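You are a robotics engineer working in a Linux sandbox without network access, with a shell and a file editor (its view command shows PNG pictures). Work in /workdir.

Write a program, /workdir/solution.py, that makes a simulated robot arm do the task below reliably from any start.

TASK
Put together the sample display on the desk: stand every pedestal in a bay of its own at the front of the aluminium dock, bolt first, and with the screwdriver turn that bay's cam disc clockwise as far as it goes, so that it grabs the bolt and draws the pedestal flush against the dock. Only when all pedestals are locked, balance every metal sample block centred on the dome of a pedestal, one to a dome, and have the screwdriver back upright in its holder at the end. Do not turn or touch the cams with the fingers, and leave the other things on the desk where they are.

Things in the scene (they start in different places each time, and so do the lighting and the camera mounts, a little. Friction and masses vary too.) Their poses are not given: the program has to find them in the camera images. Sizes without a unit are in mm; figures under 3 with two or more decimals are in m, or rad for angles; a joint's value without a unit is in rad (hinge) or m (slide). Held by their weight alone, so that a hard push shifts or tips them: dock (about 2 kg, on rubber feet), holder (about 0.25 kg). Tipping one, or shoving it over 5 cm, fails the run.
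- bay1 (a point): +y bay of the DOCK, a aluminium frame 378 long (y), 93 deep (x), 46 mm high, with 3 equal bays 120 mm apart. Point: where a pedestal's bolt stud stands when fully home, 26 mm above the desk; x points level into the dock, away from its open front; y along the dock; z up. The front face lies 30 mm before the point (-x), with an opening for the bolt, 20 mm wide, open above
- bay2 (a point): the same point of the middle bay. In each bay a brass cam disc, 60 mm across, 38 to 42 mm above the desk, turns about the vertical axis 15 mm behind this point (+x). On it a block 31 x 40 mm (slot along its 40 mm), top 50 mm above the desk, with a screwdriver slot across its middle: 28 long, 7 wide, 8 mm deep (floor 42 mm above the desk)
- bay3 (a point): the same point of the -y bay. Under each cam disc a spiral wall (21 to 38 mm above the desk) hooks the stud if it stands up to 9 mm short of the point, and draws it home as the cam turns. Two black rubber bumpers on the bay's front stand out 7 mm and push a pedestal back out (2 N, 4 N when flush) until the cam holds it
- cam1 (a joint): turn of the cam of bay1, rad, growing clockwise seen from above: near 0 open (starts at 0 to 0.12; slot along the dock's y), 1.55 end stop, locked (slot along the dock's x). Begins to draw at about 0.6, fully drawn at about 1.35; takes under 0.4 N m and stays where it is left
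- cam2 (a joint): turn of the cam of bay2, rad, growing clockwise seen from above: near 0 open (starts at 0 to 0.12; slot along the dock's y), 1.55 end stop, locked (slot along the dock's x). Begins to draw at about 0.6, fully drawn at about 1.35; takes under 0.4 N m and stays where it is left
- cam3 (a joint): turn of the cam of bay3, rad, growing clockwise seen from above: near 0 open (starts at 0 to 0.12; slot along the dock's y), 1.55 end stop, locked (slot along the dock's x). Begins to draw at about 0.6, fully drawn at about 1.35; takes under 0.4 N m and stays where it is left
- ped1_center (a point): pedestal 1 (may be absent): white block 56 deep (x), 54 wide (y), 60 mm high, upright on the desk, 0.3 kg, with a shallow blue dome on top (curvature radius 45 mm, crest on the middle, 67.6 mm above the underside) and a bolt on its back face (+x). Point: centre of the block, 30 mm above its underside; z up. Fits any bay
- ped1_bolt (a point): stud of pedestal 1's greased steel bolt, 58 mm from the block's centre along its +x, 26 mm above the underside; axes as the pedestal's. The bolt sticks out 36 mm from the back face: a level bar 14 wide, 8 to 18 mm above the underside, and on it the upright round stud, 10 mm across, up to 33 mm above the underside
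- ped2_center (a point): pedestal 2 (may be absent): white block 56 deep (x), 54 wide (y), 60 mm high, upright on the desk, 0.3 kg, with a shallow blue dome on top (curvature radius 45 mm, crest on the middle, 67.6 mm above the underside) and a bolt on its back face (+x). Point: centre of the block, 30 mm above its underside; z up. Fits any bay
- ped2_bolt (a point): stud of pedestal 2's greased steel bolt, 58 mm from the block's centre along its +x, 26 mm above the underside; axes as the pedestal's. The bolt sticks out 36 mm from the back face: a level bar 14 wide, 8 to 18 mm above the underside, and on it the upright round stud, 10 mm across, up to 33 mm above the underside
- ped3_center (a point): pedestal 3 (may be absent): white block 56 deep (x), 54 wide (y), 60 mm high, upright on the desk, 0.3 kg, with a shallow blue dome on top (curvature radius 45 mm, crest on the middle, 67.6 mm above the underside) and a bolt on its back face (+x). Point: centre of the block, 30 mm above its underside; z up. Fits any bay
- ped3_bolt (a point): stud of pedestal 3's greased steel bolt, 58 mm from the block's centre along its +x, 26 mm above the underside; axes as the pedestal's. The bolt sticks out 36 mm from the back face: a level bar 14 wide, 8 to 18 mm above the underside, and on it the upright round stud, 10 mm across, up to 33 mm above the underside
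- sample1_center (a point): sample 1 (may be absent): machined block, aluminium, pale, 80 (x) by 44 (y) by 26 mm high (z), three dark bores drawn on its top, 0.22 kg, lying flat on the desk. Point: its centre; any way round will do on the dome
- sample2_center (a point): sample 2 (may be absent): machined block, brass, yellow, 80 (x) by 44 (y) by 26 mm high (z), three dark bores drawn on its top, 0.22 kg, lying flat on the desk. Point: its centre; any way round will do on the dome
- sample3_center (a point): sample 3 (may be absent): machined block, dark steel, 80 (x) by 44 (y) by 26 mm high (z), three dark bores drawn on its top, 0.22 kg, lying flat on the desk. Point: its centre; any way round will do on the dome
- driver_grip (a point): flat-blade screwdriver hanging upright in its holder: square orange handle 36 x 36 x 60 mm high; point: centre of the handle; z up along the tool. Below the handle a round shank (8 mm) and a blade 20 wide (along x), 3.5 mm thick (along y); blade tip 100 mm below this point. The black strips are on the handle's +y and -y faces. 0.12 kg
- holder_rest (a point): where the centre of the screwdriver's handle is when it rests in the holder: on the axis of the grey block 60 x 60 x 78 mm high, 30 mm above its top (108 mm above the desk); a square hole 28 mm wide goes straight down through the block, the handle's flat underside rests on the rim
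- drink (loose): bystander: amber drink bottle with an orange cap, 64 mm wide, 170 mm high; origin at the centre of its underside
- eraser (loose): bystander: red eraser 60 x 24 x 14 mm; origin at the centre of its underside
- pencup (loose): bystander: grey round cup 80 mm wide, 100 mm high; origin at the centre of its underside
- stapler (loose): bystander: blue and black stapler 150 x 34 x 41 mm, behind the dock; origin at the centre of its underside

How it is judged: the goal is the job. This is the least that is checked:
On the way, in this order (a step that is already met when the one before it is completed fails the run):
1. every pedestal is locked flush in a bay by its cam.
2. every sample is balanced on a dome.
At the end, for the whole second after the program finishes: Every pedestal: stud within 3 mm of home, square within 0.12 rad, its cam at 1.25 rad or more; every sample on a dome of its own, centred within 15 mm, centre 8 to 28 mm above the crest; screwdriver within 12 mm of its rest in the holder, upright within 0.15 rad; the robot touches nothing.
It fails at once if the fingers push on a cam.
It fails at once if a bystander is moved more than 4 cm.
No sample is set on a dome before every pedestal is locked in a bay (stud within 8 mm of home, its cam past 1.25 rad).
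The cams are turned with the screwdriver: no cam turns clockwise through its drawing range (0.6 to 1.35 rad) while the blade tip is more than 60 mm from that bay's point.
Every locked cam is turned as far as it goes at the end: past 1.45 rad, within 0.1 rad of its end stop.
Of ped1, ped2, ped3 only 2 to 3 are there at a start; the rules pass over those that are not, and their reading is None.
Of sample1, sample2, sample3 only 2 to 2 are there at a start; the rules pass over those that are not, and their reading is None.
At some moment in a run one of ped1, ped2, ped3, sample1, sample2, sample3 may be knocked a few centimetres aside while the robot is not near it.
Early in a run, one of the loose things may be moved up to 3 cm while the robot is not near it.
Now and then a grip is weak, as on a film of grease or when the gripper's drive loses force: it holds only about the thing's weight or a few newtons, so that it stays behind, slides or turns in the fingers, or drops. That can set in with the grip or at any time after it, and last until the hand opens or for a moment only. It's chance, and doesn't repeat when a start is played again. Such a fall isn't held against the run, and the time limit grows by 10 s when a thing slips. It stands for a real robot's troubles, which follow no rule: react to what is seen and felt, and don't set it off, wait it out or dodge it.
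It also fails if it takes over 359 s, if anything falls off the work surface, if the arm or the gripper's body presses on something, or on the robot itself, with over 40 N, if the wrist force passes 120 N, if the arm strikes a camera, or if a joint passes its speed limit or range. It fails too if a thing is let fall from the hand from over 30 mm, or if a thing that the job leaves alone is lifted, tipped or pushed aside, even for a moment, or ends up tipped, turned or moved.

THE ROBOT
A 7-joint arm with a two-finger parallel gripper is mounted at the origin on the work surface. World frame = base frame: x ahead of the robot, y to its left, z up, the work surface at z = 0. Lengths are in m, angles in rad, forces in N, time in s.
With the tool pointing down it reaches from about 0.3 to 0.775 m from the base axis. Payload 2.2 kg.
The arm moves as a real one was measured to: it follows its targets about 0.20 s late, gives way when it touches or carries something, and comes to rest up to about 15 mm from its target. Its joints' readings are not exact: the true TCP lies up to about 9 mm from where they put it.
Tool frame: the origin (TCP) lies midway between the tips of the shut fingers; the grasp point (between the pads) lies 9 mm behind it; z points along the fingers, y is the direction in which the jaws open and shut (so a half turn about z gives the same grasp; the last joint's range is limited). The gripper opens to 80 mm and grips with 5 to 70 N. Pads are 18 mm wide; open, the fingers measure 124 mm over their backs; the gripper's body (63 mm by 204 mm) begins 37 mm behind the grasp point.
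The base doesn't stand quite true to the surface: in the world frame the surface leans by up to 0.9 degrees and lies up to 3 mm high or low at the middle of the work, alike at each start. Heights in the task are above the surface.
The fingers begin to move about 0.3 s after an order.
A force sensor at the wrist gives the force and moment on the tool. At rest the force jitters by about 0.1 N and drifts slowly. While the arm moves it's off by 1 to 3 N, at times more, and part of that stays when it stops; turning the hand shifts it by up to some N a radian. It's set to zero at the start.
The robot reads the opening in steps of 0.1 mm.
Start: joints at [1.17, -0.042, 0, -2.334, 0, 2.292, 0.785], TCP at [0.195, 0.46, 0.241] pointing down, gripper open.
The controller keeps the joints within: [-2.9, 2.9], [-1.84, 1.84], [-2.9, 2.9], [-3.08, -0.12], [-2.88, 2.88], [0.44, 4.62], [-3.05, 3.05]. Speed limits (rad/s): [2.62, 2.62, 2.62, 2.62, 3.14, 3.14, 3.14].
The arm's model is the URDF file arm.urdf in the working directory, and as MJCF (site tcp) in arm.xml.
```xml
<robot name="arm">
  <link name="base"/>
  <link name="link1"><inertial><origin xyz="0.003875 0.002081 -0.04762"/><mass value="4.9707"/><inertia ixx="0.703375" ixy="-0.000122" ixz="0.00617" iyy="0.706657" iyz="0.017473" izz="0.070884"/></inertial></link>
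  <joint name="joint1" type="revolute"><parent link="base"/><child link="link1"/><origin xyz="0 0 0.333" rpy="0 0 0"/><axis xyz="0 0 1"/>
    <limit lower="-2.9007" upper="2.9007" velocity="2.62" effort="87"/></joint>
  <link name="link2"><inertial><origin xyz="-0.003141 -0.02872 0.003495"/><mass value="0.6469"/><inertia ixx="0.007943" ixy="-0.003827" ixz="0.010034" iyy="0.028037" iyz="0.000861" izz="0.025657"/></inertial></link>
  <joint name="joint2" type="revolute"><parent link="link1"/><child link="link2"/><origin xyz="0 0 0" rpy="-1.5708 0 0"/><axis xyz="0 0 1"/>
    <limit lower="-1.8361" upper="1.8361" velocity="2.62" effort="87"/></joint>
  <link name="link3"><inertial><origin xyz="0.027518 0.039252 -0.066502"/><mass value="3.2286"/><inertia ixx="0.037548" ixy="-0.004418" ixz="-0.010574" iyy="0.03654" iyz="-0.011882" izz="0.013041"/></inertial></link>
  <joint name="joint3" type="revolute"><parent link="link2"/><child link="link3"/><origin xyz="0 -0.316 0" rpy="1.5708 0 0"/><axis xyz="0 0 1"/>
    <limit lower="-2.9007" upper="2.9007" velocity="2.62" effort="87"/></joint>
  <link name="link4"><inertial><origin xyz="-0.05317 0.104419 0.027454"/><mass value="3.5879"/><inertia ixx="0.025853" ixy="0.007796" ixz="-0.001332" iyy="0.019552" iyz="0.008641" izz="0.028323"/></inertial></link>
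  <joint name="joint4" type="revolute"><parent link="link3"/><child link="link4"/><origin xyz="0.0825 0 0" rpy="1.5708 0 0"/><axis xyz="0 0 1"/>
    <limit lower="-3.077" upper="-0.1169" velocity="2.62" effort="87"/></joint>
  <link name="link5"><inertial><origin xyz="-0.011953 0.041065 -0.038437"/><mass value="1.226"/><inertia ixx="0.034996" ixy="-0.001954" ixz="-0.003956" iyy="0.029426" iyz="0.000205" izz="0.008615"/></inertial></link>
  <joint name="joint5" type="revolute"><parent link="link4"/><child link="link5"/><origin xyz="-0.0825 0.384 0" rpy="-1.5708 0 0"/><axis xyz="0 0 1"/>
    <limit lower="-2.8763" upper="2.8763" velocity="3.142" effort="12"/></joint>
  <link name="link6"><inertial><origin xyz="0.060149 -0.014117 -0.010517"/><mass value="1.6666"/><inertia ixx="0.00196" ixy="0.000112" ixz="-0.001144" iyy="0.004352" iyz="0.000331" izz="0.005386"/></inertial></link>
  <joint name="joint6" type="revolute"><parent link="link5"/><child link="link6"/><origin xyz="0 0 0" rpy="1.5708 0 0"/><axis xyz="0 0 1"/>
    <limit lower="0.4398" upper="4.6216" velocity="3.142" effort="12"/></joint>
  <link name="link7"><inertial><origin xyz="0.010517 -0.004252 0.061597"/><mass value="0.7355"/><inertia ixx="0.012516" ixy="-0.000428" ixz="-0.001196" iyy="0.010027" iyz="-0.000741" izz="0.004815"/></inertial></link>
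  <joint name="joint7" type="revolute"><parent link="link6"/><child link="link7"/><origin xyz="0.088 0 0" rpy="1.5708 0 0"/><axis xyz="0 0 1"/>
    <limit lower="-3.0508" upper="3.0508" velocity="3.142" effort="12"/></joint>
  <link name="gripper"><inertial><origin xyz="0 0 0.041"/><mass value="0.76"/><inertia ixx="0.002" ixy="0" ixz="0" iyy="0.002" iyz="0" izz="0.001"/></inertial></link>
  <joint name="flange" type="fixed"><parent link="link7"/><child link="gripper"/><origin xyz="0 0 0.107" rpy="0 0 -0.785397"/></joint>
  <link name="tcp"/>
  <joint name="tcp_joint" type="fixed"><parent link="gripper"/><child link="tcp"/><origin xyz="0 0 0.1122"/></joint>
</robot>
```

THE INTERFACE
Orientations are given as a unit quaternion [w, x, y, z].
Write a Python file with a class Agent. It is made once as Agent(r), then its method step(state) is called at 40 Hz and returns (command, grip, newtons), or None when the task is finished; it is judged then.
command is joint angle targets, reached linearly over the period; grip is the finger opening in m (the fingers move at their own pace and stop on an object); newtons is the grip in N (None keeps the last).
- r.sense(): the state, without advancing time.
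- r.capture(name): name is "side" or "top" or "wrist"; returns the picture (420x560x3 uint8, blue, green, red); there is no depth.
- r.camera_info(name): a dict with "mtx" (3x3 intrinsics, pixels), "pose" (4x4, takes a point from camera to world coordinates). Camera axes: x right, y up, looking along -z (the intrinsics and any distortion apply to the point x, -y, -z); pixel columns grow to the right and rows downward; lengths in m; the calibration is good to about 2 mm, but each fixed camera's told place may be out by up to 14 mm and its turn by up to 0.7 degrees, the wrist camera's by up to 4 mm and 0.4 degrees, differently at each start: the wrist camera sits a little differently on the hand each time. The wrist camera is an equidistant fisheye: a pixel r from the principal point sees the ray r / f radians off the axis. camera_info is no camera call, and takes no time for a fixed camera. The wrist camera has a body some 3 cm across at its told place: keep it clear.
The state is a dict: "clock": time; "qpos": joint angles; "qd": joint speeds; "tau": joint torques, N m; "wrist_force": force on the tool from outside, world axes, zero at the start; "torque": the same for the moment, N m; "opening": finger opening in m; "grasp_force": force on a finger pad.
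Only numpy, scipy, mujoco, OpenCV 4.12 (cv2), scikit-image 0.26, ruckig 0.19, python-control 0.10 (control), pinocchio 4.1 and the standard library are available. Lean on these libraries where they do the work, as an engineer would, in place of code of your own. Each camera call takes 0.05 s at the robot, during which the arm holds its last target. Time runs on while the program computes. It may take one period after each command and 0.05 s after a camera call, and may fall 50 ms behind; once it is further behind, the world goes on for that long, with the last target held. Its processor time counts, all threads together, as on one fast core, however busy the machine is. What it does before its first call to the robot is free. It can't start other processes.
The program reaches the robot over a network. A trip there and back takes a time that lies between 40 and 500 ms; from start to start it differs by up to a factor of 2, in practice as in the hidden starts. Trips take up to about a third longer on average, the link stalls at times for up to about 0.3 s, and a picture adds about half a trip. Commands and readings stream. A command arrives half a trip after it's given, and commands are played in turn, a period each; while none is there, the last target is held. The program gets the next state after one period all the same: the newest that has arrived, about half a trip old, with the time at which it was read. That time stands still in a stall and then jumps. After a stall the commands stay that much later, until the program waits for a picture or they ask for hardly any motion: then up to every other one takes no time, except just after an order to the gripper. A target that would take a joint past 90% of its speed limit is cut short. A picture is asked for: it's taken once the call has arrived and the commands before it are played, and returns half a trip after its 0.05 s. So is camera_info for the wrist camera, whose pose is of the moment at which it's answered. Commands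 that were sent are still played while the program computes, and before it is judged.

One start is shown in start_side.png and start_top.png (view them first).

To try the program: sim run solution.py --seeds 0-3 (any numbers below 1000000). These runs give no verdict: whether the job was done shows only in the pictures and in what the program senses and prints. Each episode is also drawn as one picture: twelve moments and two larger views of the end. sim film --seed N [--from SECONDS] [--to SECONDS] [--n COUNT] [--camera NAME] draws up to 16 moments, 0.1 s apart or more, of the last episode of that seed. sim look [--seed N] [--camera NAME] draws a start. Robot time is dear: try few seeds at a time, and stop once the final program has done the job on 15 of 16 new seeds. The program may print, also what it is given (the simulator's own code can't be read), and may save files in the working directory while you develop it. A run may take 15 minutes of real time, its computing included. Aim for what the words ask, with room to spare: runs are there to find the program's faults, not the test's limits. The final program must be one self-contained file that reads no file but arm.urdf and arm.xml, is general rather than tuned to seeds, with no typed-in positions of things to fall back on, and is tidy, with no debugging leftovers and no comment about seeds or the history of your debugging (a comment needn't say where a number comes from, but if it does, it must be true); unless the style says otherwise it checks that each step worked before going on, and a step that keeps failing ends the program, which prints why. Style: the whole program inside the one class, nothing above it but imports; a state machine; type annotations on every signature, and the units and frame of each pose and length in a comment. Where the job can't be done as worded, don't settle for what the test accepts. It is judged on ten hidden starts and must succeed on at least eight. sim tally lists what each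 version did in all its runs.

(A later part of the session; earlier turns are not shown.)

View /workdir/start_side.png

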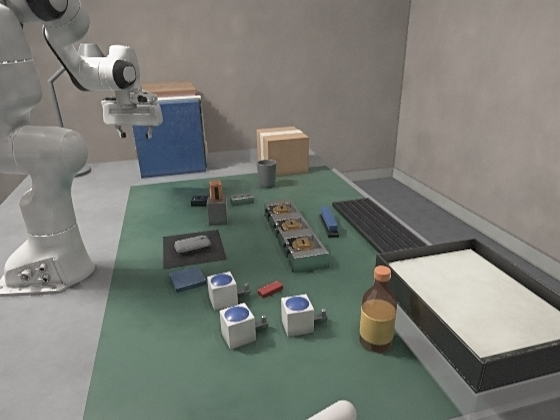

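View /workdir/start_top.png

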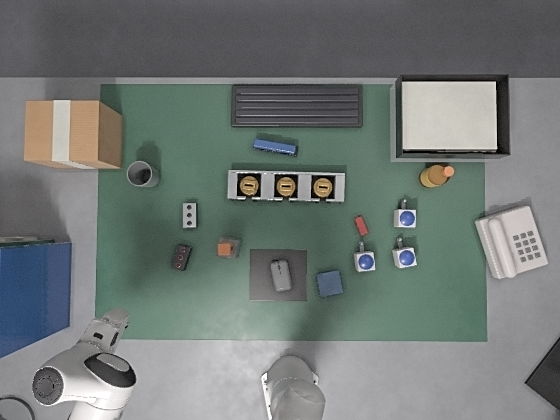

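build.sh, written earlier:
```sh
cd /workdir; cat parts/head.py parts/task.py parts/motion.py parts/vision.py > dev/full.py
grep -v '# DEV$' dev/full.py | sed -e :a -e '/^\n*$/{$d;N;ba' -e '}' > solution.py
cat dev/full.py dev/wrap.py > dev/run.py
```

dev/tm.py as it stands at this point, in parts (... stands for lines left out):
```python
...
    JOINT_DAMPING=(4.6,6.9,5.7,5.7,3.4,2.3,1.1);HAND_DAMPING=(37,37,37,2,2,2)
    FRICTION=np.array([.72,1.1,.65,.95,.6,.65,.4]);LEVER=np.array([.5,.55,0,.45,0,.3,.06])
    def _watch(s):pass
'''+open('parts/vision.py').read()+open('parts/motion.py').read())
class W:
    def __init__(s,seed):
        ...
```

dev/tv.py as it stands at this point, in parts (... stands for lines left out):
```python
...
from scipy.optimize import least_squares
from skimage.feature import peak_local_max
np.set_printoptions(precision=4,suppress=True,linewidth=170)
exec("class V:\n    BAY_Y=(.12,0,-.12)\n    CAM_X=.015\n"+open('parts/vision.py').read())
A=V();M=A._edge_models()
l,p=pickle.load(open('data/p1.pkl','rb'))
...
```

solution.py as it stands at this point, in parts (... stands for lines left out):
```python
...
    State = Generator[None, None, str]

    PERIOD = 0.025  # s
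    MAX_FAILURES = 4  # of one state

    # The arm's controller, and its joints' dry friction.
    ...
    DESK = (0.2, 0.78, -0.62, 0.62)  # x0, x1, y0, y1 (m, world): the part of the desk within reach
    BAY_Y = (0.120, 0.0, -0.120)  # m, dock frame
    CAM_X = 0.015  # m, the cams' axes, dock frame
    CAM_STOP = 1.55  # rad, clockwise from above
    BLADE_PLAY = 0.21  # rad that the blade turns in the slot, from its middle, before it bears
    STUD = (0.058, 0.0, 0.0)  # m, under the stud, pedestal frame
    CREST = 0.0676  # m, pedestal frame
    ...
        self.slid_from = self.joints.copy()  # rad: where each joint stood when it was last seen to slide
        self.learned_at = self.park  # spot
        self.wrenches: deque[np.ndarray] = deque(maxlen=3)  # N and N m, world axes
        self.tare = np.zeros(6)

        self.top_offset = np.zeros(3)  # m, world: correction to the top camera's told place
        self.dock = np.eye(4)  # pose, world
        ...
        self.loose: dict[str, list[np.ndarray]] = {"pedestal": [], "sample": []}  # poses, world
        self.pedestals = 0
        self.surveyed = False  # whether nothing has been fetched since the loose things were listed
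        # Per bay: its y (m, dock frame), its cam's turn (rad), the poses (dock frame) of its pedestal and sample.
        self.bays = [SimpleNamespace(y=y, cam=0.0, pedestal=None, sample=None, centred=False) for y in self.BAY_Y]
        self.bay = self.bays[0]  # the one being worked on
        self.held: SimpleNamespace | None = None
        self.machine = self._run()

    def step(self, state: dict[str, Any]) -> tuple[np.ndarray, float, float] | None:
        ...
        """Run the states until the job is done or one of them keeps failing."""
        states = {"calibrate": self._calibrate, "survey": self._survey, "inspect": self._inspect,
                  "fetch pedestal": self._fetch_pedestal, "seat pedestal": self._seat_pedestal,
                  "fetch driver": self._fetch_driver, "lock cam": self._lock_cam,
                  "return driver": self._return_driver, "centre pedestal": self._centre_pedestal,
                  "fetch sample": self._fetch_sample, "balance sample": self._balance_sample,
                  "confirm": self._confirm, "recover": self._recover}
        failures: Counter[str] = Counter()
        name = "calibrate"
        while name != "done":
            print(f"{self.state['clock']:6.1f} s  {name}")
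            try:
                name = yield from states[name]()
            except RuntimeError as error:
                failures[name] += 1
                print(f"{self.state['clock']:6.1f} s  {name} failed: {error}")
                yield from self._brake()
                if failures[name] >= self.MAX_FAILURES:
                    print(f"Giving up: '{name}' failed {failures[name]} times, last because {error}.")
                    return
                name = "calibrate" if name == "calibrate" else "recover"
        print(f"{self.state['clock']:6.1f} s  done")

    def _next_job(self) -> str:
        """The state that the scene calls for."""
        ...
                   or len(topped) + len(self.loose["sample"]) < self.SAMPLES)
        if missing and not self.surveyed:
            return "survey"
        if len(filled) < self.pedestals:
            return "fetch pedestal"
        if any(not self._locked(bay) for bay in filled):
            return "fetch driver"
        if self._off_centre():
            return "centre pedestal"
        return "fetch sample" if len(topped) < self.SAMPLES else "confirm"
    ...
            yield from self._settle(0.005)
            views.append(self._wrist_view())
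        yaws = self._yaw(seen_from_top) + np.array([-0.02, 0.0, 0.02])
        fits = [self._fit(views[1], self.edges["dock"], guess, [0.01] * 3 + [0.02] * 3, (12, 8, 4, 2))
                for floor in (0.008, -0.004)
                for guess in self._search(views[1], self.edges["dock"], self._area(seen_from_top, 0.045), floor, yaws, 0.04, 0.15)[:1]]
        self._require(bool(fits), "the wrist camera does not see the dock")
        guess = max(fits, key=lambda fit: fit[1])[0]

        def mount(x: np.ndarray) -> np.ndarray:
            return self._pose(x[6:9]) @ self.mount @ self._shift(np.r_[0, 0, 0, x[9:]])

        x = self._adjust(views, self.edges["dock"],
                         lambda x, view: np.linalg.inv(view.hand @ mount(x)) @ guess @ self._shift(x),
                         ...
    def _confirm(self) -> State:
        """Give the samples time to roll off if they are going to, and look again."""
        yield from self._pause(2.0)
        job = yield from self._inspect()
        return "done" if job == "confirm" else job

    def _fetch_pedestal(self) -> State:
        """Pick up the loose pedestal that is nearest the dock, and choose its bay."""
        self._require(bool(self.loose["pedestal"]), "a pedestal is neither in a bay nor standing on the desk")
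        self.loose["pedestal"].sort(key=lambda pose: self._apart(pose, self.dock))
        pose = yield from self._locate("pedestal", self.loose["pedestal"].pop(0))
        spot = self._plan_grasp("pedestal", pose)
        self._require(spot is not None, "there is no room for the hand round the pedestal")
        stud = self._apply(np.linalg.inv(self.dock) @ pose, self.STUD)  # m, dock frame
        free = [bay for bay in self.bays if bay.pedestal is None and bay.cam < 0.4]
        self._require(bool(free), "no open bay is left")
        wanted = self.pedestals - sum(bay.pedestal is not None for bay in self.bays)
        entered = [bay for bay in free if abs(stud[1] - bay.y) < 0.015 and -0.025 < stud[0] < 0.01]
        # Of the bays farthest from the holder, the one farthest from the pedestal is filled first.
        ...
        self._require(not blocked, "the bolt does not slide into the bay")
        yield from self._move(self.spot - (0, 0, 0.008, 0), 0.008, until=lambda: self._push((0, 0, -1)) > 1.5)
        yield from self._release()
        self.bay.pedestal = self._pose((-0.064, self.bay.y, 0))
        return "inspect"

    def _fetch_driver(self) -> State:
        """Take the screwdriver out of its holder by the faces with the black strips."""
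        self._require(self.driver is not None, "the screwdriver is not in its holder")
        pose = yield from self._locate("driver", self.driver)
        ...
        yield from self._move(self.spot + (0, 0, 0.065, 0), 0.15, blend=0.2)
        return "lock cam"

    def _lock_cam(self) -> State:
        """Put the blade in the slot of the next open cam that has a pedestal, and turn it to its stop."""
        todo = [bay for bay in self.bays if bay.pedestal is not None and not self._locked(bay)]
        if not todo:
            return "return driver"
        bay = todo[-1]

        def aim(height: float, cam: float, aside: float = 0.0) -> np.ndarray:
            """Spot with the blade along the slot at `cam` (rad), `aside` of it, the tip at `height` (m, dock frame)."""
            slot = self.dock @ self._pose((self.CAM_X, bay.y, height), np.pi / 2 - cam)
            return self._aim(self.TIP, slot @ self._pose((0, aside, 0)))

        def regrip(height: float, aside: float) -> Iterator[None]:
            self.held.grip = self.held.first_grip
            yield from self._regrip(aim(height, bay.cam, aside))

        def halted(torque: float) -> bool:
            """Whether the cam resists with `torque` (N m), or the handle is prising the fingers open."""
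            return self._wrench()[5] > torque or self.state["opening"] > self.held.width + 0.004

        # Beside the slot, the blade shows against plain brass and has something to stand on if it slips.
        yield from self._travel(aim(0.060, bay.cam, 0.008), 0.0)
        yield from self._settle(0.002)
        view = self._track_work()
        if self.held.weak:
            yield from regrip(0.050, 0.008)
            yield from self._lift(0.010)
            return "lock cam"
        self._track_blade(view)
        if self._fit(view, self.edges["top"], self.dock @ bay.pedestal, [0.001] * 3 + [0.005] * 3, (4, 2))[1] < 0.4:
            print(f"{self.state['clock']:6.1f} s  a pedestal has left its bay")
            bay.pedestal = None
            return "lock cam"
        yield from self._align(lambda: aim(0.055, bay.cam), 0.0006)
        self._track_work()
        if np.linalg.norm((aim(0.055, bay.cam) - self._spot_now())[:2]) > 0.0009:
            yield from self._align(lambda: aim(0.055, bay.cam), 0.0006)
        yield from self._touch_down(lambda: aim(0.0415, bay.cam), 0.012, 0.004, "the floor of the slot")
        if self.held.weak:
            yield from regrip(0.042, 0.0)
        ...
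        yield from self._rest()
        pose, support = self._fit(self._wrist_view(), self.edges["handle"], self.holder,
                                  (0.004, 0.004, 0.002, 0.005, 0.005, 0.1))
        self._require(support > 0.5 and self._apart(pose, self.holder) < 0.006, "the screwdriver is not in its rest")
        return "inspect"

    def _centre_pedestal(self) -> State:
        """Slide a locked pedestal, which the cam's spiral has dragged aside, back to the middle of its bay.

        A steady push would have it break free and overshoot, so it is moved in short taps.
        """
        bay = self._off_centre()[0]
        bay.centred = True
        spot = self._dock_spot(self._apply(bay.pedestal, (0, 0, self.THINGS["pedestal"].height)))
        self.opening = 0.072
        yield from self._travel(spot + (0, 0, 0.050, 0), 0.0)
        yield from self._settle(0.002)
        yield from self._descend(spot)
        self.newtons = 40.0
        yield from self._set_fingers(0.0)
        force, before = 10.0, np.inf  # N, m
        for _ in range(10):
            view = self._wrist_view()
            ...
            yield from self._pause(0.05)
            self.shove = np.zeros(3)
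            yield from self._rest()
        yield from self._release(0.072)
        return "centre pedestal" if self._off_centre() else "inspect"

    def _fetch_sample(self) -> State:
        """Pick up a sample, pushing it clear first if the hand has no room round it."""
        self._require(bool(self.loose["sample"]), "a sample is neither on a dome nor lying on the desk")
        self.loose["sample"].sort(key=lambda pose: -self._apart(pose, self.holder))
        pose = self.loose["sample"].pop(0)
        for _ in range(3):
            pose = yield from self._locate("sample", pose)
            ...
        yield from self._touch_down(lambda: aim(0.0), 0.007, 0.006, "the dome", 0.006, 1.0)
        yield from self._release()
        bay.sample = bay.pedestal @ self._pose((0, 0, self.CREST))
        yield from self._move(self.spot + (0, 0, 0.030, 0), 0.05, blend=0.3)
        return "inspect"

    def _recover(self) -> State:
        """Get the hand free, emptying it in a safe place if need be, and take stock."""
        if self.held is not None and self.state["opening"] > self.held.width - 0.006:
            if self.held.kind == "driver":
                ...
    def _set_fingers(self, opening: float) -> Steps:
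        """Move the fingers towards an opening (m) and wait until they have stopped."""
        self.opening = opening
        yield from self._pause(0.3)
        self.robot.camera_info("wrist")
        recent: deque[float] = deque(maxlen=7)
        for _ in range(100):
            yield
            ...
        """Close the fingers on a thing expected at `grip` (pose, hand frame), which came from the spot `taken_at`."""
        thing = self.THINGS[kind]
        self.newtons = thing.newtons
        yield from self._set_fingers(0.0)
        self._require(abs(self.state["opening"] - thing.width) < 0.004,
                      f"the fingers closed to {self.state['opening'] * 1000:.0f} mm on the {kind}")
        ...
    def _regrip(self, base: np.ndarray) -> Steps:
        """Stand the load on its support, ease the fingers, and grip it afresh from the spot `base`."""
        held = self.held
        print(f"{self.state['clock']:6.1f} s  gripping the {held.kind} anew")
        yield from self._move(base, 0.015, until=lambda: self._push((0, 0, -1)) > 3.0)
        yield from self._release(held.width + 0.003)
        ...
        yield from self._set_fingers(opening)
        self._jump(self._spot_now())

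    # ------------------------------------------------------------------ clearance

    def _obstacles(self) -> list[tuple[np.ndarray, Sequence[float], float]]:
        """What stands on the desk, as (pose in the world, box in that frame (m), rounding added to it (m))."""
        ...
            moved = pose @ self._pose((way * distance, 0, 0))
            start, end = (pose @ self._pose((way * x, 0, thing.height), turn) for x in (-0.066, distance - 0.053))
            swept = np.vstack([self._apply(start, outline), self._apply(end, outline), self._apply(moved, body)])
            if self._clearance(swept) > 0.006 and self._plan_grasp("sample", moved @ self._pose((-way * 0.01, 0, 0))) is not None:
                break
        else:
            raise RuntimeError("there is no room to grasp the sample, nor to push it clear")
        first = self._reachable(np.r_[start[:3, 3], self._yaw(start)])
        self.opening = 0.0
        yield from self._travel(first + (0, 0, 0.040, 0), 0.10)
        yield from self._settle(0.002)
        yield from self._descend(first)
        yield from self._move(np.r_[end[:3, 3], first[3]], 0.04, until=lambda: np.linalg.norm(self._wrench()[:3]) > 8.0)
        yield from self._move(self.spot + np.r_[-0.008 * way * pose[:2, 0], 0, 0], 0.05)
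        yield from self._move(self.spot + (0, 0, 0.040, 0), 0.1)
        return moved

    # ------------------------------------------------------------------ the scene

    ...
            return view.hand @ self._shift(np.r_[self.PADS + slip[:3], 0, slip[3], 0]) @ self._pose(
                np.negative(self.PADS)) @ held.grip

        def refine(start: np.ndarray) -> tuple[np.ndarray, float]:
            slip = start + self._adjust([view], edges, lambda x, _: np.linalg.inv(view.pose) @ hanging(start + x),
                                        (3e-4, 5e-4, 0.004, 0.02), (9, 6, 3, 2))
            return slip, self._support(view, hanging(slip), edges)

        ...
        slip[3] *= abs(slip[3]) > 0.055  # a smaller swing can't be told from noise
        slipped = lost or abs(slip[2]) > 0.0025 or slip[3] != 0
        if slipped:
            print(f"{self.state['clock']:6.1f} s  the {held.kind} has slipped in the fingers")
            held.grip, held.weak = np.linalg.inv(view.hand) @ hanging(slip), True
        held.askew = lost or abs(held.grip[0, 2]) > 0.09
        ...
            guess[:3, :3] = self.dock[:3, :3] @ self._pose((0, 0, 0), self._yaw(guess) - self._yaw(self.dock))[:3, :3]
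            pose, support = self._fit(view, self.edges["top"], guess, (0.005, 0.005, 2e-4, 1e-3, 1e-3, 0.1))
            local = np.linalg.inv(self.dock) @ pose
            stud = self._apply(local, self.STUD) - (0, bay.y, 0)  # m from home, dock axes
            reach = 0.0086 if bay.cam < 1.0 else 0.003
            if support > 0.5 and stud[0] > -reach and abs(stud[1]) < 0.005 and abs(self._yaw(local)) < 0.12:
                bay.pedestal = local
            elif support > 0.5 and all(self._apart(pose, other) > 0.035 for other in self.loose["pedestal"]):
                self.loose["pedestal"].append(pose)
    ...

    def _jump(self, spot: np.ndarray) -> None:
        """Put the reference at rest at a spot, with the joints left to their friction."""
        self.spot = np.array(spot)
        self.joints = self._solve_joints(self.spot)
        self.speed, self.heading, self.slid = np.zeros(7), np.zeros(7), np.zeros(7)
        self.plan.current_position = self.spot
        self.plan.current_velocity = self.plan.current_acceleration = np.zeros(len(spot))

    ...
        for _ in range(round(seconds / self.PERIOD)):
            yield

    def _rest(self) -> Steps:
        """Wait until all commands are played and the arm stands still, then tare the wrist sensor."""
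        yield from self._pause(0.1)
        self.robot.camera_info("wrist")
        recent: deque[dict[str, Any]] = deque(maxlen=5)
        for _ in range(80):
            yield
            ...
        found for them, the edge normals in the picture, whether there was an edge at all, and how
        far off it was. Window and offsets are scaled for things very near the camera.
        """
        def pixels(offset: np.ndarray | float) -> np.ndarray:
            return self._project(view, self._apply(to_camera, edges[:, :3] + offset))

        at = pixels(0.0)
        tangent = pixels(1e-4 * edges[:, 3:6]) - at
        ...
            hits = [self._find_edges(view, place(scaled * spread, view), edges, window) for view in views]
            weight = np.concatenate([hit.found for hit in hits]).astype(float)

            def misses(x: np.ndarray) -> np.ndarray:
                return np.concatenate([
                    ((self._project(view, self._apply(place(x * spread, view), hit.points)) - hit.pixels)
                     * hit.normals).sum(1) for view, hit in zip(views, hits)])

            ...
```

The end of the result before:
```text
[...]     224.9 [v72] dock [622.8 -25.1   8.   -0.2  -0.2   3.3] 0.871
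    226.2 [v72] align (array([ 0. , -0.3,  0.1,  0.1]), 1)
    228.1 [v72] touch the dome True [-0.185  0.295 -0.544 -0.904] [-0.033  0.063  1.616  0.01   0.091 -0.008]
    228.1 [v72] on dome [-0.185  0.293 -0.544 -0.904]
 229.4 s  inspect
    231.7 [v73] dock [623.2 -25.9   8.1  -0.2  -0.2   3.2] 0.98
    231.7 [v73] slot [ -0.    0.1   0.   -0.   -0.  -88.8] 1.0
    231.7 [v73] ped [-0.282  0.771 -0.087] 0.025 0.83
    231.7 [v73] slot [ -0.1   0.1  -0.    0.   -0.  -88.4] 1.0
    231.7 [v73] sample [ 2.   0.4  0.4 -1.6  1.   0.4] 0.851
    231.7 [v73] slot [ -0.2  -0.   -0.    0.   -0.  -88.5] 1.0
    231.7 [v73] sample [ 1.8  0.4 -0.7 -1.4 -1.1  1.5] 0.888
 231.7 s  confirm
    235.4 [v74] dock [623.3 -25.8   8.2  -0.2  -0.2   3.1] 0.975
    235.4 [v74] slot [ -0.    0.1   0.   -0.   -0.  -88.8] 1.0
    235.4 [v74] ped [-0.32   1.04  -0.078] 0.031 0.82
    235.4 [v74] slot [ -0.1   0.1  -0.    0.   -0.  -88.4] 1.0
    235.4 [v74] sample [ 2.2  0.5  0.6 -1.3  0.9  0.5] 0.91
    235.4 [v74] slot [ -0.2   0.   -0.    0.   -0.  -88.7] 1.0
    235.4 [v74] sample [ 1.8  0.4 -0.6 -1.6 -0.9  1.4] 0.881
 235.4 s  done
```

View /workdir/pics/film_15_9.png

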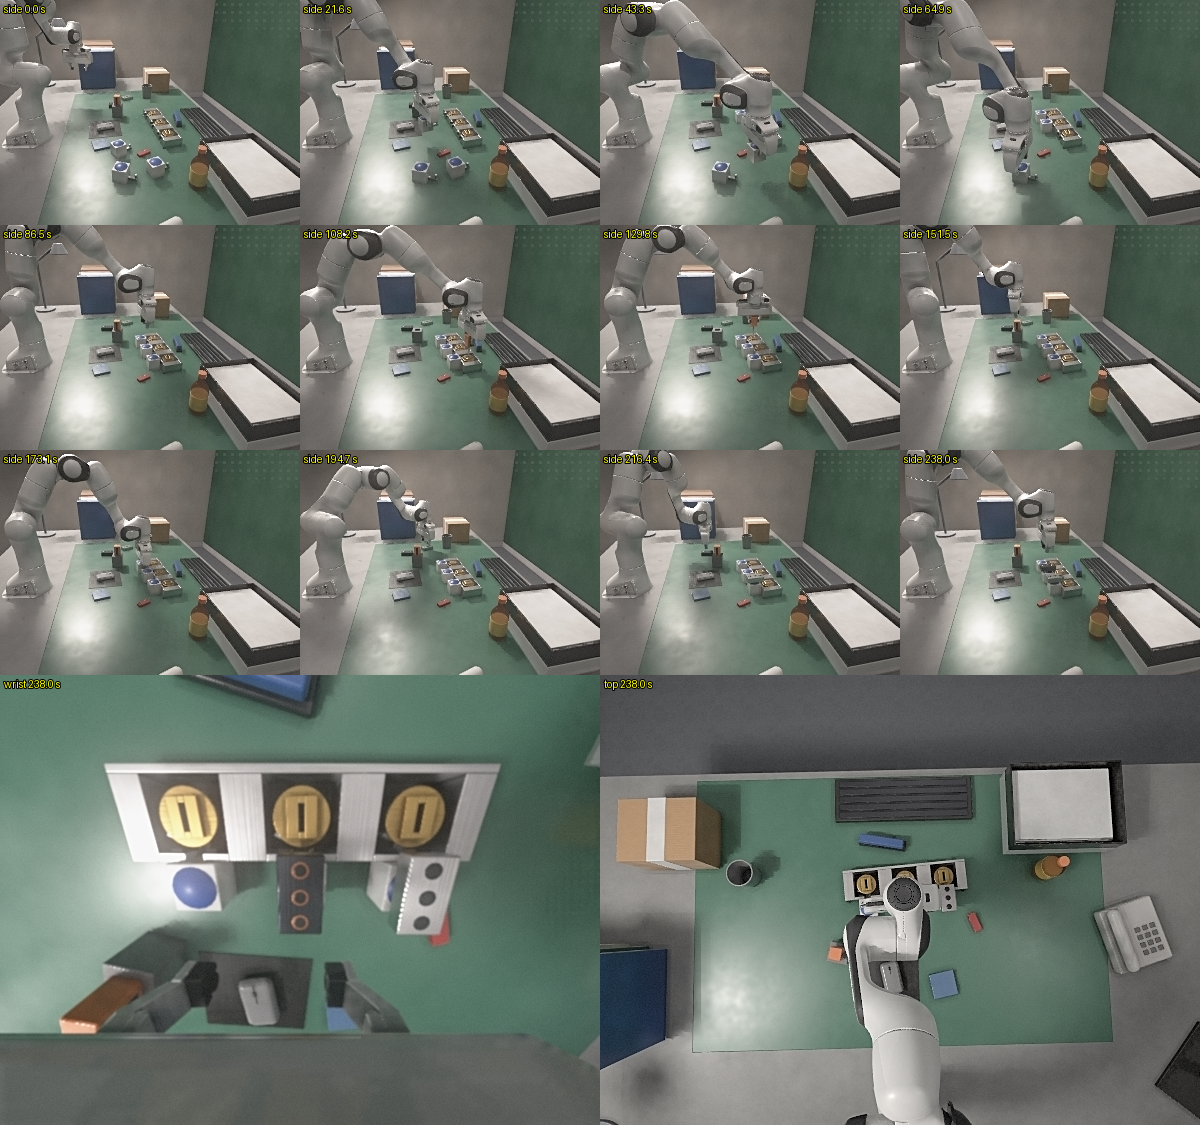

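```bash
cd /workdir; sed -n 128,142p parts/task.py; cat dev/ed.py; cat dev/st.py; for t in 439 437; do grep -E "ped \[|sample \[|tap|touch|recheck|slip" data/080830_$t.log | cut -c1-150; echo; done
```

```text
            yield from self._move(self.spot - np.r_[(stud[0] + 0.026) * self.dock[:3, 0], 0], 0.02)
        yield from self._lift(0.012)
        return "seat pedestal"

    def _seat_pedestal(self) -> State:
        """Lower the bolt into the bay's opening, slide the stud under the cam and let go."""
        def aim(short: float, height: float) -> np.ndarray:
            """Spot with the stud `short` of home and the underside at `height` (m, dock frame)."""
            return self._aim(self.STUD, self.dock @ self._pose((-short, self.bay.y, height)))

        entry = 0.027  # m short of home: between the front wall's face and the cam disc
        yield from self._travel(aim(entry, 0.050), self.dock[2, 3] + 0.108)
        yield from self._settle(0.002)
        self._track_work()
        yield from self._align(lambda: aim(entry, 0.046), 0.0007)
import re
def sub(f,pairs):
    s=open(f).read()
    for a,b in pairs:
        assert s.count(a)==1,(a,s.count(a)); s=s.replace(a,b)
    open(f,'w').write(s)
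def swap(f,name,new):
    s=open(f).read(); a=s.index(f"    def {name}("); m=re.search(r"\n\n    (def |@|# ---)",s[a:]); b=a+m.start()+2 if m else len(s)
    open(f,'w').write(s[:a]+new.lstrip('\n')+'\n'+s[b:])
import sys; sys.path.insert(0,'dev')
from show import *
np.set_printoptions(precision=0,suppress=True,linewidth=200)
V,F,T=load('073340_427')
for f in sorted(glob.glob('looks/*.png')):
    v=SimpleNamespace(**vars(V[0]));v.image=cv2.imread(f).astype('f');ar=A._desk_area()
    D=A._find_dock(v,ar,0);I=np.linalg.inv(D)
    h=A._find('driver',v,ar,0);P=A._find('pedestal',v,ar,0);S=A._find('sample',v,ar,0)
    im=v.image;red=((im[...,2]>1.7*im[...,1])&(im[...,0]>.8*im[...,1])&(im[...,2]>90));red[:,:320]=0;red[:195]=0;ys,xs=np.nonzero(red)
    r=v.pose[:3,:3]@np.array([(xs-v.mtx[0,2])/372.3,-(ys-v.mtx[1,2])/372.3,-1+0*xs]);pt=A._apply(I,(v.pose[:3,3,None]+r*(.014-v.pose[2,3])/r[2]).T)
    if not len(pt): pt=np.zeros((1,3))
    print(f[10:-4],len(h),len(P),len(S),'holder',(I@h[0])[:2,3]*1e3,'eraser x',np.percentile(pt[:,0],[2,98])*1e3,'ymax',np.percentile(pt[:,1],[98])*1e3,'yaws',np.array([A._yaw(p) for p in P])*57.3,'d',np.array([A._apart(s,h[0]) for s in S])*1e3)
  20.2 s  the pedestal has slipped in the fingers
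     31.6 [v11] touch the desk in front of the bay True [ 0.117  0.013 -0.879 -2.78 ] [-0.145 -0.074  2.228  0.052  0.101  0.013]
     38.1 [v13] ped [-7.164 -0.674 -0.003] 0.016 0.99
     55.2 [v19] touch the desk in front of the bay True [ 0.046 -0.045  1.976 -0.226] [-0.503  0.024  2.015 -0.022  0.122 -0.015]
     62.0 [v21] ped [-7.28  -1.063 -0.011] 0.011 1.0
     62.0 [v21] ped [-7.064 -1.044 -0.032] 0.019 1.0
     77.0 [v29] recheck [-0.2 -0.  -0.5 -0.  -0.   0.3]
     78.9 [v29] touch the floor of the slot True [ 0.39   0.187  0.803 -4.499] [-0.304 -0.225  2.01   0.007  0.103  0.002]
     91.7 [v32] recheck [ 0.1 -0.4 -0.4  0.  -0.1  0.2]
     93.5 [v32] touch the floor of the slot True [ 0.325  0.005  0.786 -2.783] [-0.023  0.237  2.084 -0.002  0.081 -0.004]
    109.3 [v34] touch the holder's rim True [ 0.549 -0.115  0.371 -1.583] [-0.266 -0.25   2.26  -0.055  0.164 -0.002]
    113.4 [v36] ped [-0.039  2.831 -0.065] 0.005 0.99
    113.4 [v36] ped [-0.007  3.099 -0.132] 0.013 1.0
    118.2 [v37] tap 10.0 1.787 [0.089 0.335 0.123]
    119.1 [v38] tap 10.0 -0.432 [ 0.042 -1.912  0.093]
    124.5 [v39] tap 10.0 2.668 [ 0.585 -0.657 -0.154]
    125.2 [v40] tap 10.0 0.735 [ 0.289 -2.602 -0.082]
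    128.4 [v41] ped [-0.48  -0.365 -0.087] 0.005 1.0
    128.4 [v41] ped [-0.321  0.668 -0.115] 0.01 1.0
    132.0 [v43] locate sample [524.  510.    7.6   0.    0.  -14.3] [522.7 512.1   6.9  -0.    0.  -14.3] 0.948
    134.3 [v44] grasp sample [523.  513.5   8.5  -0.   -0.1 -13.9] 0.903 [0. 0. 8. 0. 0. 0.]
    145.9 [v47] touch the dome True [-0.506  0.06   0.618 -0.415] [ 0.02   0.26   1.099  0.011  0.062 -0.   ]
    149.2 [v48] ped [-0.337 -0.246 -0.063] 0.008 0.99
    149.2 [v48] sample [ 1.2  1.6 -0.1  3.1 -0.9 -0.8] 0.769
    152.9 [v50] locate sample [424.  324.    7.7   0.    0.   -8.6] [421.4 324.7   4.3  -0.   -0.  -11.6] 0.985
    155.2 [v51] grasp sample [421.4 325.7   7.2  -0.   -0.1 -11.2] 0.97 [ 0. 14.  8.  0.  0.  0.]
    167.0 [v54] touch the dome True [-0.107 -0.225 -0.141 -0.474] [-0.455  0.02   2.045 -0.003  0.114 -0.001]
    170.2 [v55] sample [ 0.3 -0.6 -2.6 -0.8  1.5 -0.7] 0.851
    170.2 [v55] sample [ 0.9  1.7  0.1  3.  -0.7 -0.9] 0.813
    173.7 [v56] sample [-0.  -1.5 -2.8 -2.9  2.  -0.7] 0.896
    173.7 [v56] sample [ 0.9  1.7  0.   3.3 -0.7 -1. ] 0.799

     28.5 [v9] touch the desk in front of the bay True [ 0.438  0.317 -0.702 -2.961] [-0.428 -0.085  2.141  0.047  0.071  0.015]
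     35.4 [v11] ped [-7.26   0.425 -0.017] -0.001 0.98
     52.6 [v17] touch the desk in front of the bay True [ 1.009 -0.139 -1.285 -0.227] [-0.389  0.042  2.127  0.074  0.065  0.012]
     59.4 [v19] ped [-7.45   0.215 -0.005] -0.005 0.99
     59.4 [v19] ped [-7.9   -1.056  0.022] 0.006 1.0
     75.2 [v27] recheck [ 0.3  0.1 -0.6 -0.  -0.1  0.2]
     76.9 [v27] touch the floor of the slot True [ 0.464 -0.292  0.302 -3.051] [-0.38   0.262  2.276  0.02   0.145  0.001]
     91.3 [v30] recheck [-0.1 -0.4 -0.5 -0.  -0.1 -0.1]
     93.3 [v30] touch the floor of the slot True [0.079 0.177 0.336 2.504] [-0.34   0.319  2.225 -0.006  0.116 -0.008]
    110.7 [v32] touch the holder's rim True [ 0.827 -0.339  0.245 -0.239] [-0.414 -0.332  2.603 -0.065  0.192  0.001]
    115.0 [v34] ped [ 0.015  2.624 -0.08 ] -0.005 0.97
    115.0 [v34] ped [ 0.006  3.243 -0.021] 0.006 1.0
    119.8 [v35] tap 10.0 2.051 [-0.099  0.247  0.118]
    120.6 [v36] tap 10.0 -0.111 [ 0.003 -1.889  0.147]
    126.2 [v37] tap 10.0 2.939 [ 0.375 -1.006  0.092]
    127.0 [v38] tap 10.0 1.196 [ 0.184 -2.824  0.116]
    127.8 [v39] tap 10.0 -0.546 [-0.021 -4.8    0.151]
    131.0 [v40] ped [-0.269 -0.248 -0.096] -0.007 0.93
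    131.0 [v40] ped [-0.309 -0.448 -0.05 ] -0.004 0.98
    134.7 [v42] locate sample [520.  436.    5.2   0.    0.   -8.6] [516.5 438.4   3.7  -0.   -0.   -9.9] 0.858
    137.0 [v43] grasp sample [516.5 439.5   4.6  -0.   -0.1 -10. ] 0.552 [0. 0. 8. 0. 0. 0.]
    149.7 [v46] touch the dome True [-0.199  0.176 -0.969 -1.113] [-0.392  0.229  1.159  0.004  0.053 -0.007]
    153.2 [v47] ped [-0.297 -0.239 -0.084] -0.006 0.96
    153.2 [v47] sample [ 1.2  1.2 -1.  -0.5 -1.2  0.6] 0.866
    157.2 [v49] locate sample [422.  326.    5.2   0.    0.  -14.3] [421.3 328.6   1.5   0.   -0.  -16.9] 0.851
    159.6 [v50] grasp sample [421.3 329.3   3.3  -0.   -0.1 -16.9] 0.597 [-0.  0.  8.  0.  0.  0.]
    171.9 [v53] touch the dome True [-0.259  0.277 -1.085 -1.717] [-0.466  0.224  1.146 -0.004  0.044  0.002]
    175.2 [v54] sample [ 2.  -0.   0.4 -0.8 -0.4  0.1] 0.881
    175.2 [v54] sample [ 1.1  1.2 -1.1 -0.4 -1.   0.6] 0.873
    178.6 [v55] sample [ 2.1  0.   0.4 -0.7 -0.6 -0. ] 0.896
    178.6 [v55] sample [ 1.1  1.2 -1.  -0.7 -1.1  0.7] 0.888
```

```bash
cd /workdir; cp -r parts dev/parts_v6; cat > dev/e7.py <<'EOF'
exec(open('dev/ed.py').read())
T='parts/task.py'
sub('parts/head.py',[("MAX_FAILURES = 4 ","MAX_FAILURES = 5 "),
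("""        # Per bay: its y (m, dock frame), its cam's turn (rad), the poses (dock frame) of its pedestal and sample.
        self.bays = [SimpleNamespace(y=y, cam=0.0, pedestal=None, sample=None, centred=False) for y in self.BAY_Y]
""","""        # Per bay: its y (m, dock frame), its cam's turn (rad), the poses (dock frame) of its pedestal and
        # sample, and how far (m) the locked pedestal may stand aside.
        self.bays = [SimpleNamespace(y=y, cam=0.0, pedestal=None, sample=None, slack=0.0015) for y in self.BAY_Y]
"""),
("""        self.held: SimpleNamespace | None = None
""","""        self.held: SimpleNamespace | None = None  # the load: its entry in THINGS, and how it sits in the fingers
"""),
("""        self.tare = np.zeros(6)
""","""        self.tare = np.zeros(6)  # likewise
"""),
])
sub(T,[
('''"fetch driver": self._fetch_driver, "lock cam": self._lock_cam,
''','''"fetch driver": self._fetch_driver, "lock cam": self._lock_cam, "open cam": self._open_cam,
'''),
('''        if len(filled) < self.pedestals:
            return "fetch pedestal"
        if any(not self._locked(bay) for bay in filled):
''','''        if len(filled) < self.pedestals and self._free_bays():
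            return "fetch pedestal"
        if sum(map(self._locked, filled)) < self.pedestals:
'''),
('''        fits = [self._fit(views[1], self.edges["dock"], guess, [0.01] * 3 + [0.02] * 3, (12, 8, 4, 2))
                for floor in (0.008, -0.004)
                for guess in self._search(views[1], self.edges["dock"], self._area(seen_from_top, 0.045), floor, yaws, 0.04, 0.15)[:1]]
''','''        area = self._area(seen_from_top, 0.045)
        fits = [self._fit(views[1], self.edges["dock"], guess, [0.01] * 3 + [0.02] * 3, (12, 8, 4, 2))
                for floor in (0.008, -0.004)  # m, world: heights to try for the desk
                for guess in self._search(views[1], self.edges["dock"], area, floor, yaws, 0.04, 0.15)[:1]]
'''),
('''        def mount(x: np.ndarray) -> np.ndarray:
''','''        def mount(x: np.ndarray) -> np.ndarray:
            """The camera's pose (hand frame), shifted by x[6:9] (m, hand axes) and turned by x[9:] (rad)."""
'''),
('''        job = yield from self._inspect()
        return "done" if job == "confirm" else job
''','''        job = yield from self._inspect()
        if job != "confirm":
            return job
        for number, bay in enumerate(self.bays, 1):
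            if bay.pedestal is not None:
                miss = self._apply(bay.pedestal, self.STUD)[:2] - (0, bay.y)  # m, dock axes
                sample = "none" if bay.sample is None else f"{self._apart(bay.sample, bay.pedestal) * 1000:.1f} mm off"
                print(f"bay {number}: stud {np.linalg.norm(miss) * 1000:.1f} mm from home, "
                      f"cam {bay.cam:.2f} rad, sample {sample}")
        return "done"
'''),
('''        free = [bay for bay in self.bays if bay.pedestal is None and bay.cam < 0.4]
        self._require(bool(free), "no open bay is left")
''','''        free = self._free_bays()
'''),
('''        self.bay.pedestal = self._pose((-0.064, self.bay.y, 0))
        return "inspect"
''','''        self.bay.pedestal = self._pose((-0.064, self.bay.y, 0))
        job = yield from self._inspect()
        self._require(self.bay.pedestal is not None, "the pedestal does not stand within the cam's reach")
        return job
'''),
('''self._apart(pose, self.holder) < 0.006, "the screwdriver is not in its rest")
        return "inspect"
''','''self._apart(pose, self.holder) < 0.006, "the screwdriver is not in its rest")
        turned = [bay for bay in self.bays if self._locked(bay)]
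        job = yield from self._inspect()
        self._require(all(map(self._locked, turned)), "a cam has not locked its pedestal")
        return job
'''),
('''        bay.centred = True
''',''),
('''        yield from self._release(0.072)
        return "centre pedestal" if self._off_centre() else "inspect"
''','''        yield from self._release(0.072)
        bay.pedestal[1, 3], bay.slack = bay.y, 0.0022
        if self._off_centre():
            return "centre pedestal"
        job = yield from self._inspect()
        self._require(not self._off_centre(), "a pedestal still stands aside in its bay")
        return job
'''),
('''        yield from self._move(self.spot + (0, 0, 0.030, 0), 0.05, blend=0.3)
        return "inspect"
''','''        yield from self._move(self.spot + (0, 0, 0.030, 0), 0.05, blend=0.3)
        job = yield from self._inspect()
        self._require(bay.sample is not None, "the sample has not stayed on the dome")
        return job
'''),
('''        self.opening = 0.0
        yield from self._travel(first''','''        yield from self._set_fingers(0.0)
        yield from self._travel(first'''),
('''        yield from self._move(self.spot + (0, 0, 0.040, 0), 0.1)
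        return moved
''','''        yield from self._move(np.r_[self.spot[:2], max(0.06, self._safe_height([self.spot])), self.spot[3]], 0.1)
        return moved
'''),
('''            if self._clearance(swept) > 0.006 and self._plan_grasp("sample", moved @ self._pose((-way * 0.01, 0, 0))) is not None:
                break
''','''            short = moved @ self._pose((-way * 0.01, 0, 0))
            if self._clearance(swept) > 0.006 and self._plan_grasp("sample", short) is not None:
                break
'''),
('''        yield from self._move(np.r_[end[:3, 3], first[3]], 0.04, until=lambda: np.linalg.norm(self._wrench()[:3]) > 8.0)
''','''        yield from self._move(np.r_[end[:3, 3], first[3]], 0.04, until=lambda: self._push(way * pose[:3, 0]) > 8.0)
'''),
('''            stud = self._apply(local, self.STUD) - (0, bay.y, 0)  # m from home, dock axes
            reach = 0.0086 if bay.cam < 1.0 else 0.003
''','''            square, drawn = abs(self._yaw(local)) < 0.12, bay.cam > 1.35
            if drawn:  # flush against the dock, which squares it better than the picture shows
                local = self._pose(local[:3, 3])
            stud = self._apply(local, self.STUD) - (0, bay.y, 0)  # m from home, dock axes
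'''),
('''            if support > 0.5 and stud[0] > -reach and abs(stud[1]) < 0.005 and abs(self._yaw(local)) < 0.12:
''','''            if support > 0.5 and square and stud[0] > (-0.003 if drawn else -0.0086) and abs(stud[1]) < 0.006:
'''),
('''        yield from self._pause(0.3)
        self.robot.camera_info("wrist")
''','''        yield from self._pause(0.3)
        self._catch_up()
'''),
])
swap(T,'_off_centre','''
    def _free_bays(self) -> list[SimpleNamespace]:
        """The empty bays whose cam is open."""
        return [bay for bay in self.bays if bay.pedestal is None and bay.cam < self.CAM_OPEN]

    def _off_centre(self) -> list[SimpleNamespace]:
        """The bays whose pedestal is locked, bare, and too far aside."""
        return [bay for bay in self.bays
                if self._locked(bay) and bay.sample is None and abs(bay.pedestal[1, 3] - bay.y) > bay.slack]
''')
sub('parts/head.py',[("    CAM_STOP = 1.55  # rad, clockwise from above\n","    CAM_OPEN = 0.3  # rad, clockwise from above, up to which a stud can enter\n    CAM_STOP = 1.55  # rad, likewise, at the end stop\n")])
swap(T,'_lock_cam','''
    def _lock_cam(self) -> State:
        """Put the blade in the slot of the next open cam that has a pedestal, and turn it to its stop."""
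        todo = [bay for bay in self.bays if bay.pedestal is not None and not self._locked(bay)]
        if not todo:
            usable = len(self._free_bays()) + sum(map(self._locked, self.bays))
            return "open cam" if usable < self.pedestals else "return driver"
        self.bay = bay = todo[-1]
        view = yield from self._hover_over_cam()
        if self._fit(view, self.edges["top"], self.dock @ bay.pedestal, [0.001] * 3 + [0.005] * 3, (4, 2))[1] < 0.4:
            self._say("a pedestal has left its bay")
            bay.pedestal = None
            return "lock cam"
        height = yield from self._enter_slot()
        end = self.CAM_STOP + self.BLADE_PLAY  # rad, the blade's turn at the stop
        if not (yield from self._turn_blade(height, end - 0.04)):
            yield from self._move(self._slot_spot(height, end + 0.22), 0.02, turn=0.12,
                                  until=lambda: self._resists(0.42))
        turned = np.pi / 2 + self._yaw(self.dock) - self._yaw(self._hand())
        at_stop = self._wrench()[5] > 0.35 and turned > end - 0.05
        self.log("turned", at_stop, turned, self._wrench())  # DEV
        bay.cam = self.CAM_STOP if at_stop else float(np.clip(turned - self.BLADE_PLAY - 0.1, bay.cam, 1.4))
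        yield from self._leave_slot(height, look=not at_stop)
        self._require(self._locked(bay), f"the cam has only turned to {bay.cam:.2f} rad")
        return "lock cam"

    def _open_cam(self) -> State:
        """Turn back a cam that is shut on an empty bay, so that the bay can be used."""
        self.bay = bay = next(bay for bay in self.bays if bay.pedestal is None and bay.cam >= self.CAM_OPEN)
        yield from self._hover_over_cam()
        height = yield from self._enter_slot()
        yield from self._turn_blade(height, 0.05 - self.BLADE_PLAY)
        yield from self._rest()
        bay.cam = np.pi / 2 + self._yaw(self.dock) - self._yaw(self._hand()) + self.BLADE_PLAY
        yield from self._leave_slot(height, look=True)
        self._require(bay.cam < self.CAM_OPEN, f"the cam has only turned back to {bay.cam:.2f} rad")
        return "lock cam"
''')
sub(T,[('''    # ------------------------------------------------------------------ clearance
''','''    # ------------------------------------------------------------------ the screwdriver at the present bay's cam

    def _slot_spot(self, height: float, turn: float, aside: float = 0.0) -> np.ndarray:
        """Spot with the blade at `turn` (rad, as the cam's), `aside` (m) of the axis, tip at `height` (m, dock frame)."""
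        slot = self.dock @ self._pose((self.CAM_X, self.bay.y, height), np.pi / 2 - turn)
        return self._aim(self.TIP, slot @ self._pose((0, aside, 0)))

    def _regrip_driver(self, height: float, aside: float) -> Steps:
        """Grip the screwdriver anew while it stands on the cam at `height`, `aside` of the axis (m, dock frame)."""
        self.held.grip = self.held.first_grip
        yield from self._regrip(self._slot_spot(height, self.bay.cam, aside))

    def _hover_over_cam(self) -> Generator[None, None, SimpleNamespace]:
        """Hold the blade beside the slot, where it shows against plain brass, and measure it; gives the view."""
        for _ in range(3):
            yield from self._travel(self._slot_spot(0.060, self.bay.cam, 0.008), 0.0)
            yield from self._settle(0.002)
            view = self._track_work()
            if not self.held.weak:
                self._track_blade(view)
                return view
            yield from self._regrip_driver(0.050, 0.008)
            yield from self._lift(0.010)
        raise RuntimeError("the driver keeps sliding in the fingers")

    def _enter_slot(self) -> Generator[None, None, float]:
        """Lower the blade to the slot's floor; gives the height (m, dock frame) that keeps the tip just clear of it."""
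        def above() -> np.ndarray:
            """Spot with the tip over the slot."""
            return self._slot_spot(0.055, self.bay.cam)

        yield from self._align(above, 0.0006)
        self._track_work()
        self.log("recheck", (above() - self._spot_now()) * 1e3)  # DEV
        if np.linalg.norm((above() - self._spot_now())[:2]) > 0.0009:
            yield from self._align(above, 0.0006)
        yield from self._touch_down(lambda: self._slot_spot(0.0415, self.bay.cam), 0.012, 0.004, "the slot's floor")
        if self.held.weak:
            yield from self._regrip_driver(0.042, 0.0)
        yield from self._move(self.spot + (0, 0, 0.001, 0), 0.02)
        yield from self._rest()
        return 0.042 + self.spot[2] - self._slot_spot(0.042, self.bay.cam)[2]

    def _resists(self, torque: float) -> bool:
        """Whether the cam resists with `torque` (N m), or the handle is prising the fingers open."""
        return abs(self._wrench()[5]) > torque or self.state["opening"] > self.held.width + 0.004

    def _turn_blade(self, height: float, turn: float) -> Generator[None, None, bool]:
        """Turn the blade to `turn` (rad, as the cam's) with its tip at `height` (m, dock frame); True if it jams."""
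        for waypoint in np.linspace(self.bay.cam, turn, 6)[1:]:
            if (yield from self._move(self._slot_spot(height, waypoint), 0.02, turn=0.7, blend=0.3,
                                      until=lambda: self._resists(0.55))):
                return True
        return False

    def _leave_slot(self, height: float, look: bool) -> Steps:
        """Ease the blade, at `height` (m, dock frame), off the slot's walls and lift it; with `look`, read the cam."""
        yield from self._move(self._slot_spot(height, self.bay.cam), 0.02, turn=0.7)
        yield from self._rest()
        if self.held.weak:
            yield from self._regrip_driver(0.042, 0.0)
        yield from self._lift(0.016)
        if look:
            back = np.r_[-0.022 * self._hand()[:3, 0], 0]  # m, world axes: brings the slot into view
            yield from self._move(self._slot_spot(0.062, self.bay.cam) + back, 0.05)
            yield from self._rest()
            self.bay.cam = self._read_cam(self._track_work(), self.bay)

    # ------------------------------------------------------------------ clearance
'''),
('''            print(f"{self.state['clock']:6.1f} s  {name}")
''','''            self._say(name)
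'''),
('''print(f"{self.state['clock']:6.1f} s  {name} failed: {error}")''','''self._say(f"{name} failed: {error}")'''),
('''print(f"Giving up: '{name}' failed {failures[name]} times, last because {error}.")''','''self._say(f"giving up: '{name}' failed {failures[name]} times, last because {error}")'''),
('''        print(f"{self.state['clock']:6.1f} s  done")
''','''        self._say("done")

    def _say(self, text: str) -> None:
        """Print a line with the time."""
        print(f"{self.state['clock']:6.1f} s  {text}")
'''),
('''print(f"{self.state['clock']:6.1f} s  gripping the {held.kind} anew")''','''self._say(f"gripping the {held.kind} anew")'''),
('''print(f"{self.state['clock']:6.1f} s  the {held.kind} has slipped in the fingers")''','''self._say(f"the {held.kind} has slipped in the fingers")'''),
('''                print(f"bay {number}: stud {np.linalg.norm(miss) * 1000:.1f} mm from home, "
                      f"cam''','''                self._say(f"bay {number}: stud {np.linalg.norm(miss) * 1000:.1f} mm from home, "
                          f"cam'''),
('''        def refine(start: np.ndarray) -> tuple[np.ndarray, float]:
''','''        def refine(start: np.ndarray) -> tuple[np.ndarray, float]:
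            """The slip near `start` that fits the picture best, and its support."""
'''),
])
sub('parts/motion.py',[
('''    def _rest(self) -> Steps:''','''    def _catch_up(self) -> None:
        """Wait until the commands sent so far are played, as a query of the wrist camera does."""
        self.robot.camera_info("wrist")

    def _rest(self) -> Steps:'''),
('''        yield from self._pause(0.1)
        self.robot.camera_info("wrist")
''','''        yield from self._pause(0.1)
        self._catch_up()
'''),
('''        self.spot = np.array(spot)
        self.joints = self._solve_joints(self.spot)
        self.speed, self.heading, self.slid = np.zeros(7), np.zeros(7), np.zeros(7)
''','''        self.spot = np.array(spot)  # the reference
        self.joints = self._solve_joints(self.spot)
        self.speed = np.zeros(7)  # rad/s of the joint reference
        self.heading, self.slid = np.zeros(7), np.zeros(7)  # -1 to 1: how each joint was last driven, and seen, to go
'''),
])
sub('parts/vision.py',[('''        def pixels(offset: np.ndarray | float) -> np.ndarray:
''','''        def pixels(offset: np.ndarray | float) -> np.ndarray:
            """Pixels of the model's points, moved by `offset` (m, thing's frame)."""
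'''),('''            def misses(x: np.ndarray) -> np.ndarray:
''','''            def misses(x: np.ndarray) -> np.ndarray:
                """How far (pixels) the model lies off each edge found."""
''')])
EOF
python dev/e7.py && sh build.sh && awk 'length>120{print FILENAME":"FNR": "$0}' solution.py; python -m pyflakes solution.py 2>&1 | head
```

```text
solution.py:684:         """Spot with the blade at `turn` (rad, as the cam's), `aside` (m) of the axis, tip at `height` (m, dock frame)."""
solution.py:759:         return standing + [(pose, box, 0.0) for kind in poses for pose in poses[kind] for box in self.THINGS[kind].boxes]
solution.py:852:                                pose=self._pose(self.top_offset) @ info["pose"], mtx=np.array(info["mtx"]), fisheye=False)
solution.py:908:         """Rough poses (world) of the things of a kind that stand at height `floor` in an area (m, world), best first."""
solution.py:935:             known = [self.driver, *self.loose["sample"], *(self.dock @ self._pose((self.CAM_X, y, 0)) for y in self.BAY_Y)]
solution.py:960:         pose, support = self._fit(view, self.edges["holder"], guess, (0.003, 0.003, 0.002, 0.003, 0.003, 0.15), (10, 6, 3, 2))
solution.py:1025:         for guess in self._search(view, self.edges["top"], self._area(nominal, 0.03), nominal[2, 3], yaws, 0.04, 0.45)[:1]:
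solution.py:1307:             + [line((0.0272, s * 0.027, 0.004), (0.0272, s * 0.027, 0.056), (0, s, 0), any_, 0.0, 0.006) for s in (1, -1)])
solution.py:1314:             [line((0.010, s * 0.00175, 0.009), (0.010, s * 0.00175, 0.025), (0, s, 0), any_, 0.0, 0.001) for s in (1, -1)]
solution.py:1482:         pose = guess @ self._shift(self._adjust([view], edges, lambda x, _: to_camera @ self._shift(x), spread, windows))
solution.py:621:9: local variable 'thing' is assigned to but never used
solution.py:1281:22: local variable 'dark' is assigned to but never used
```

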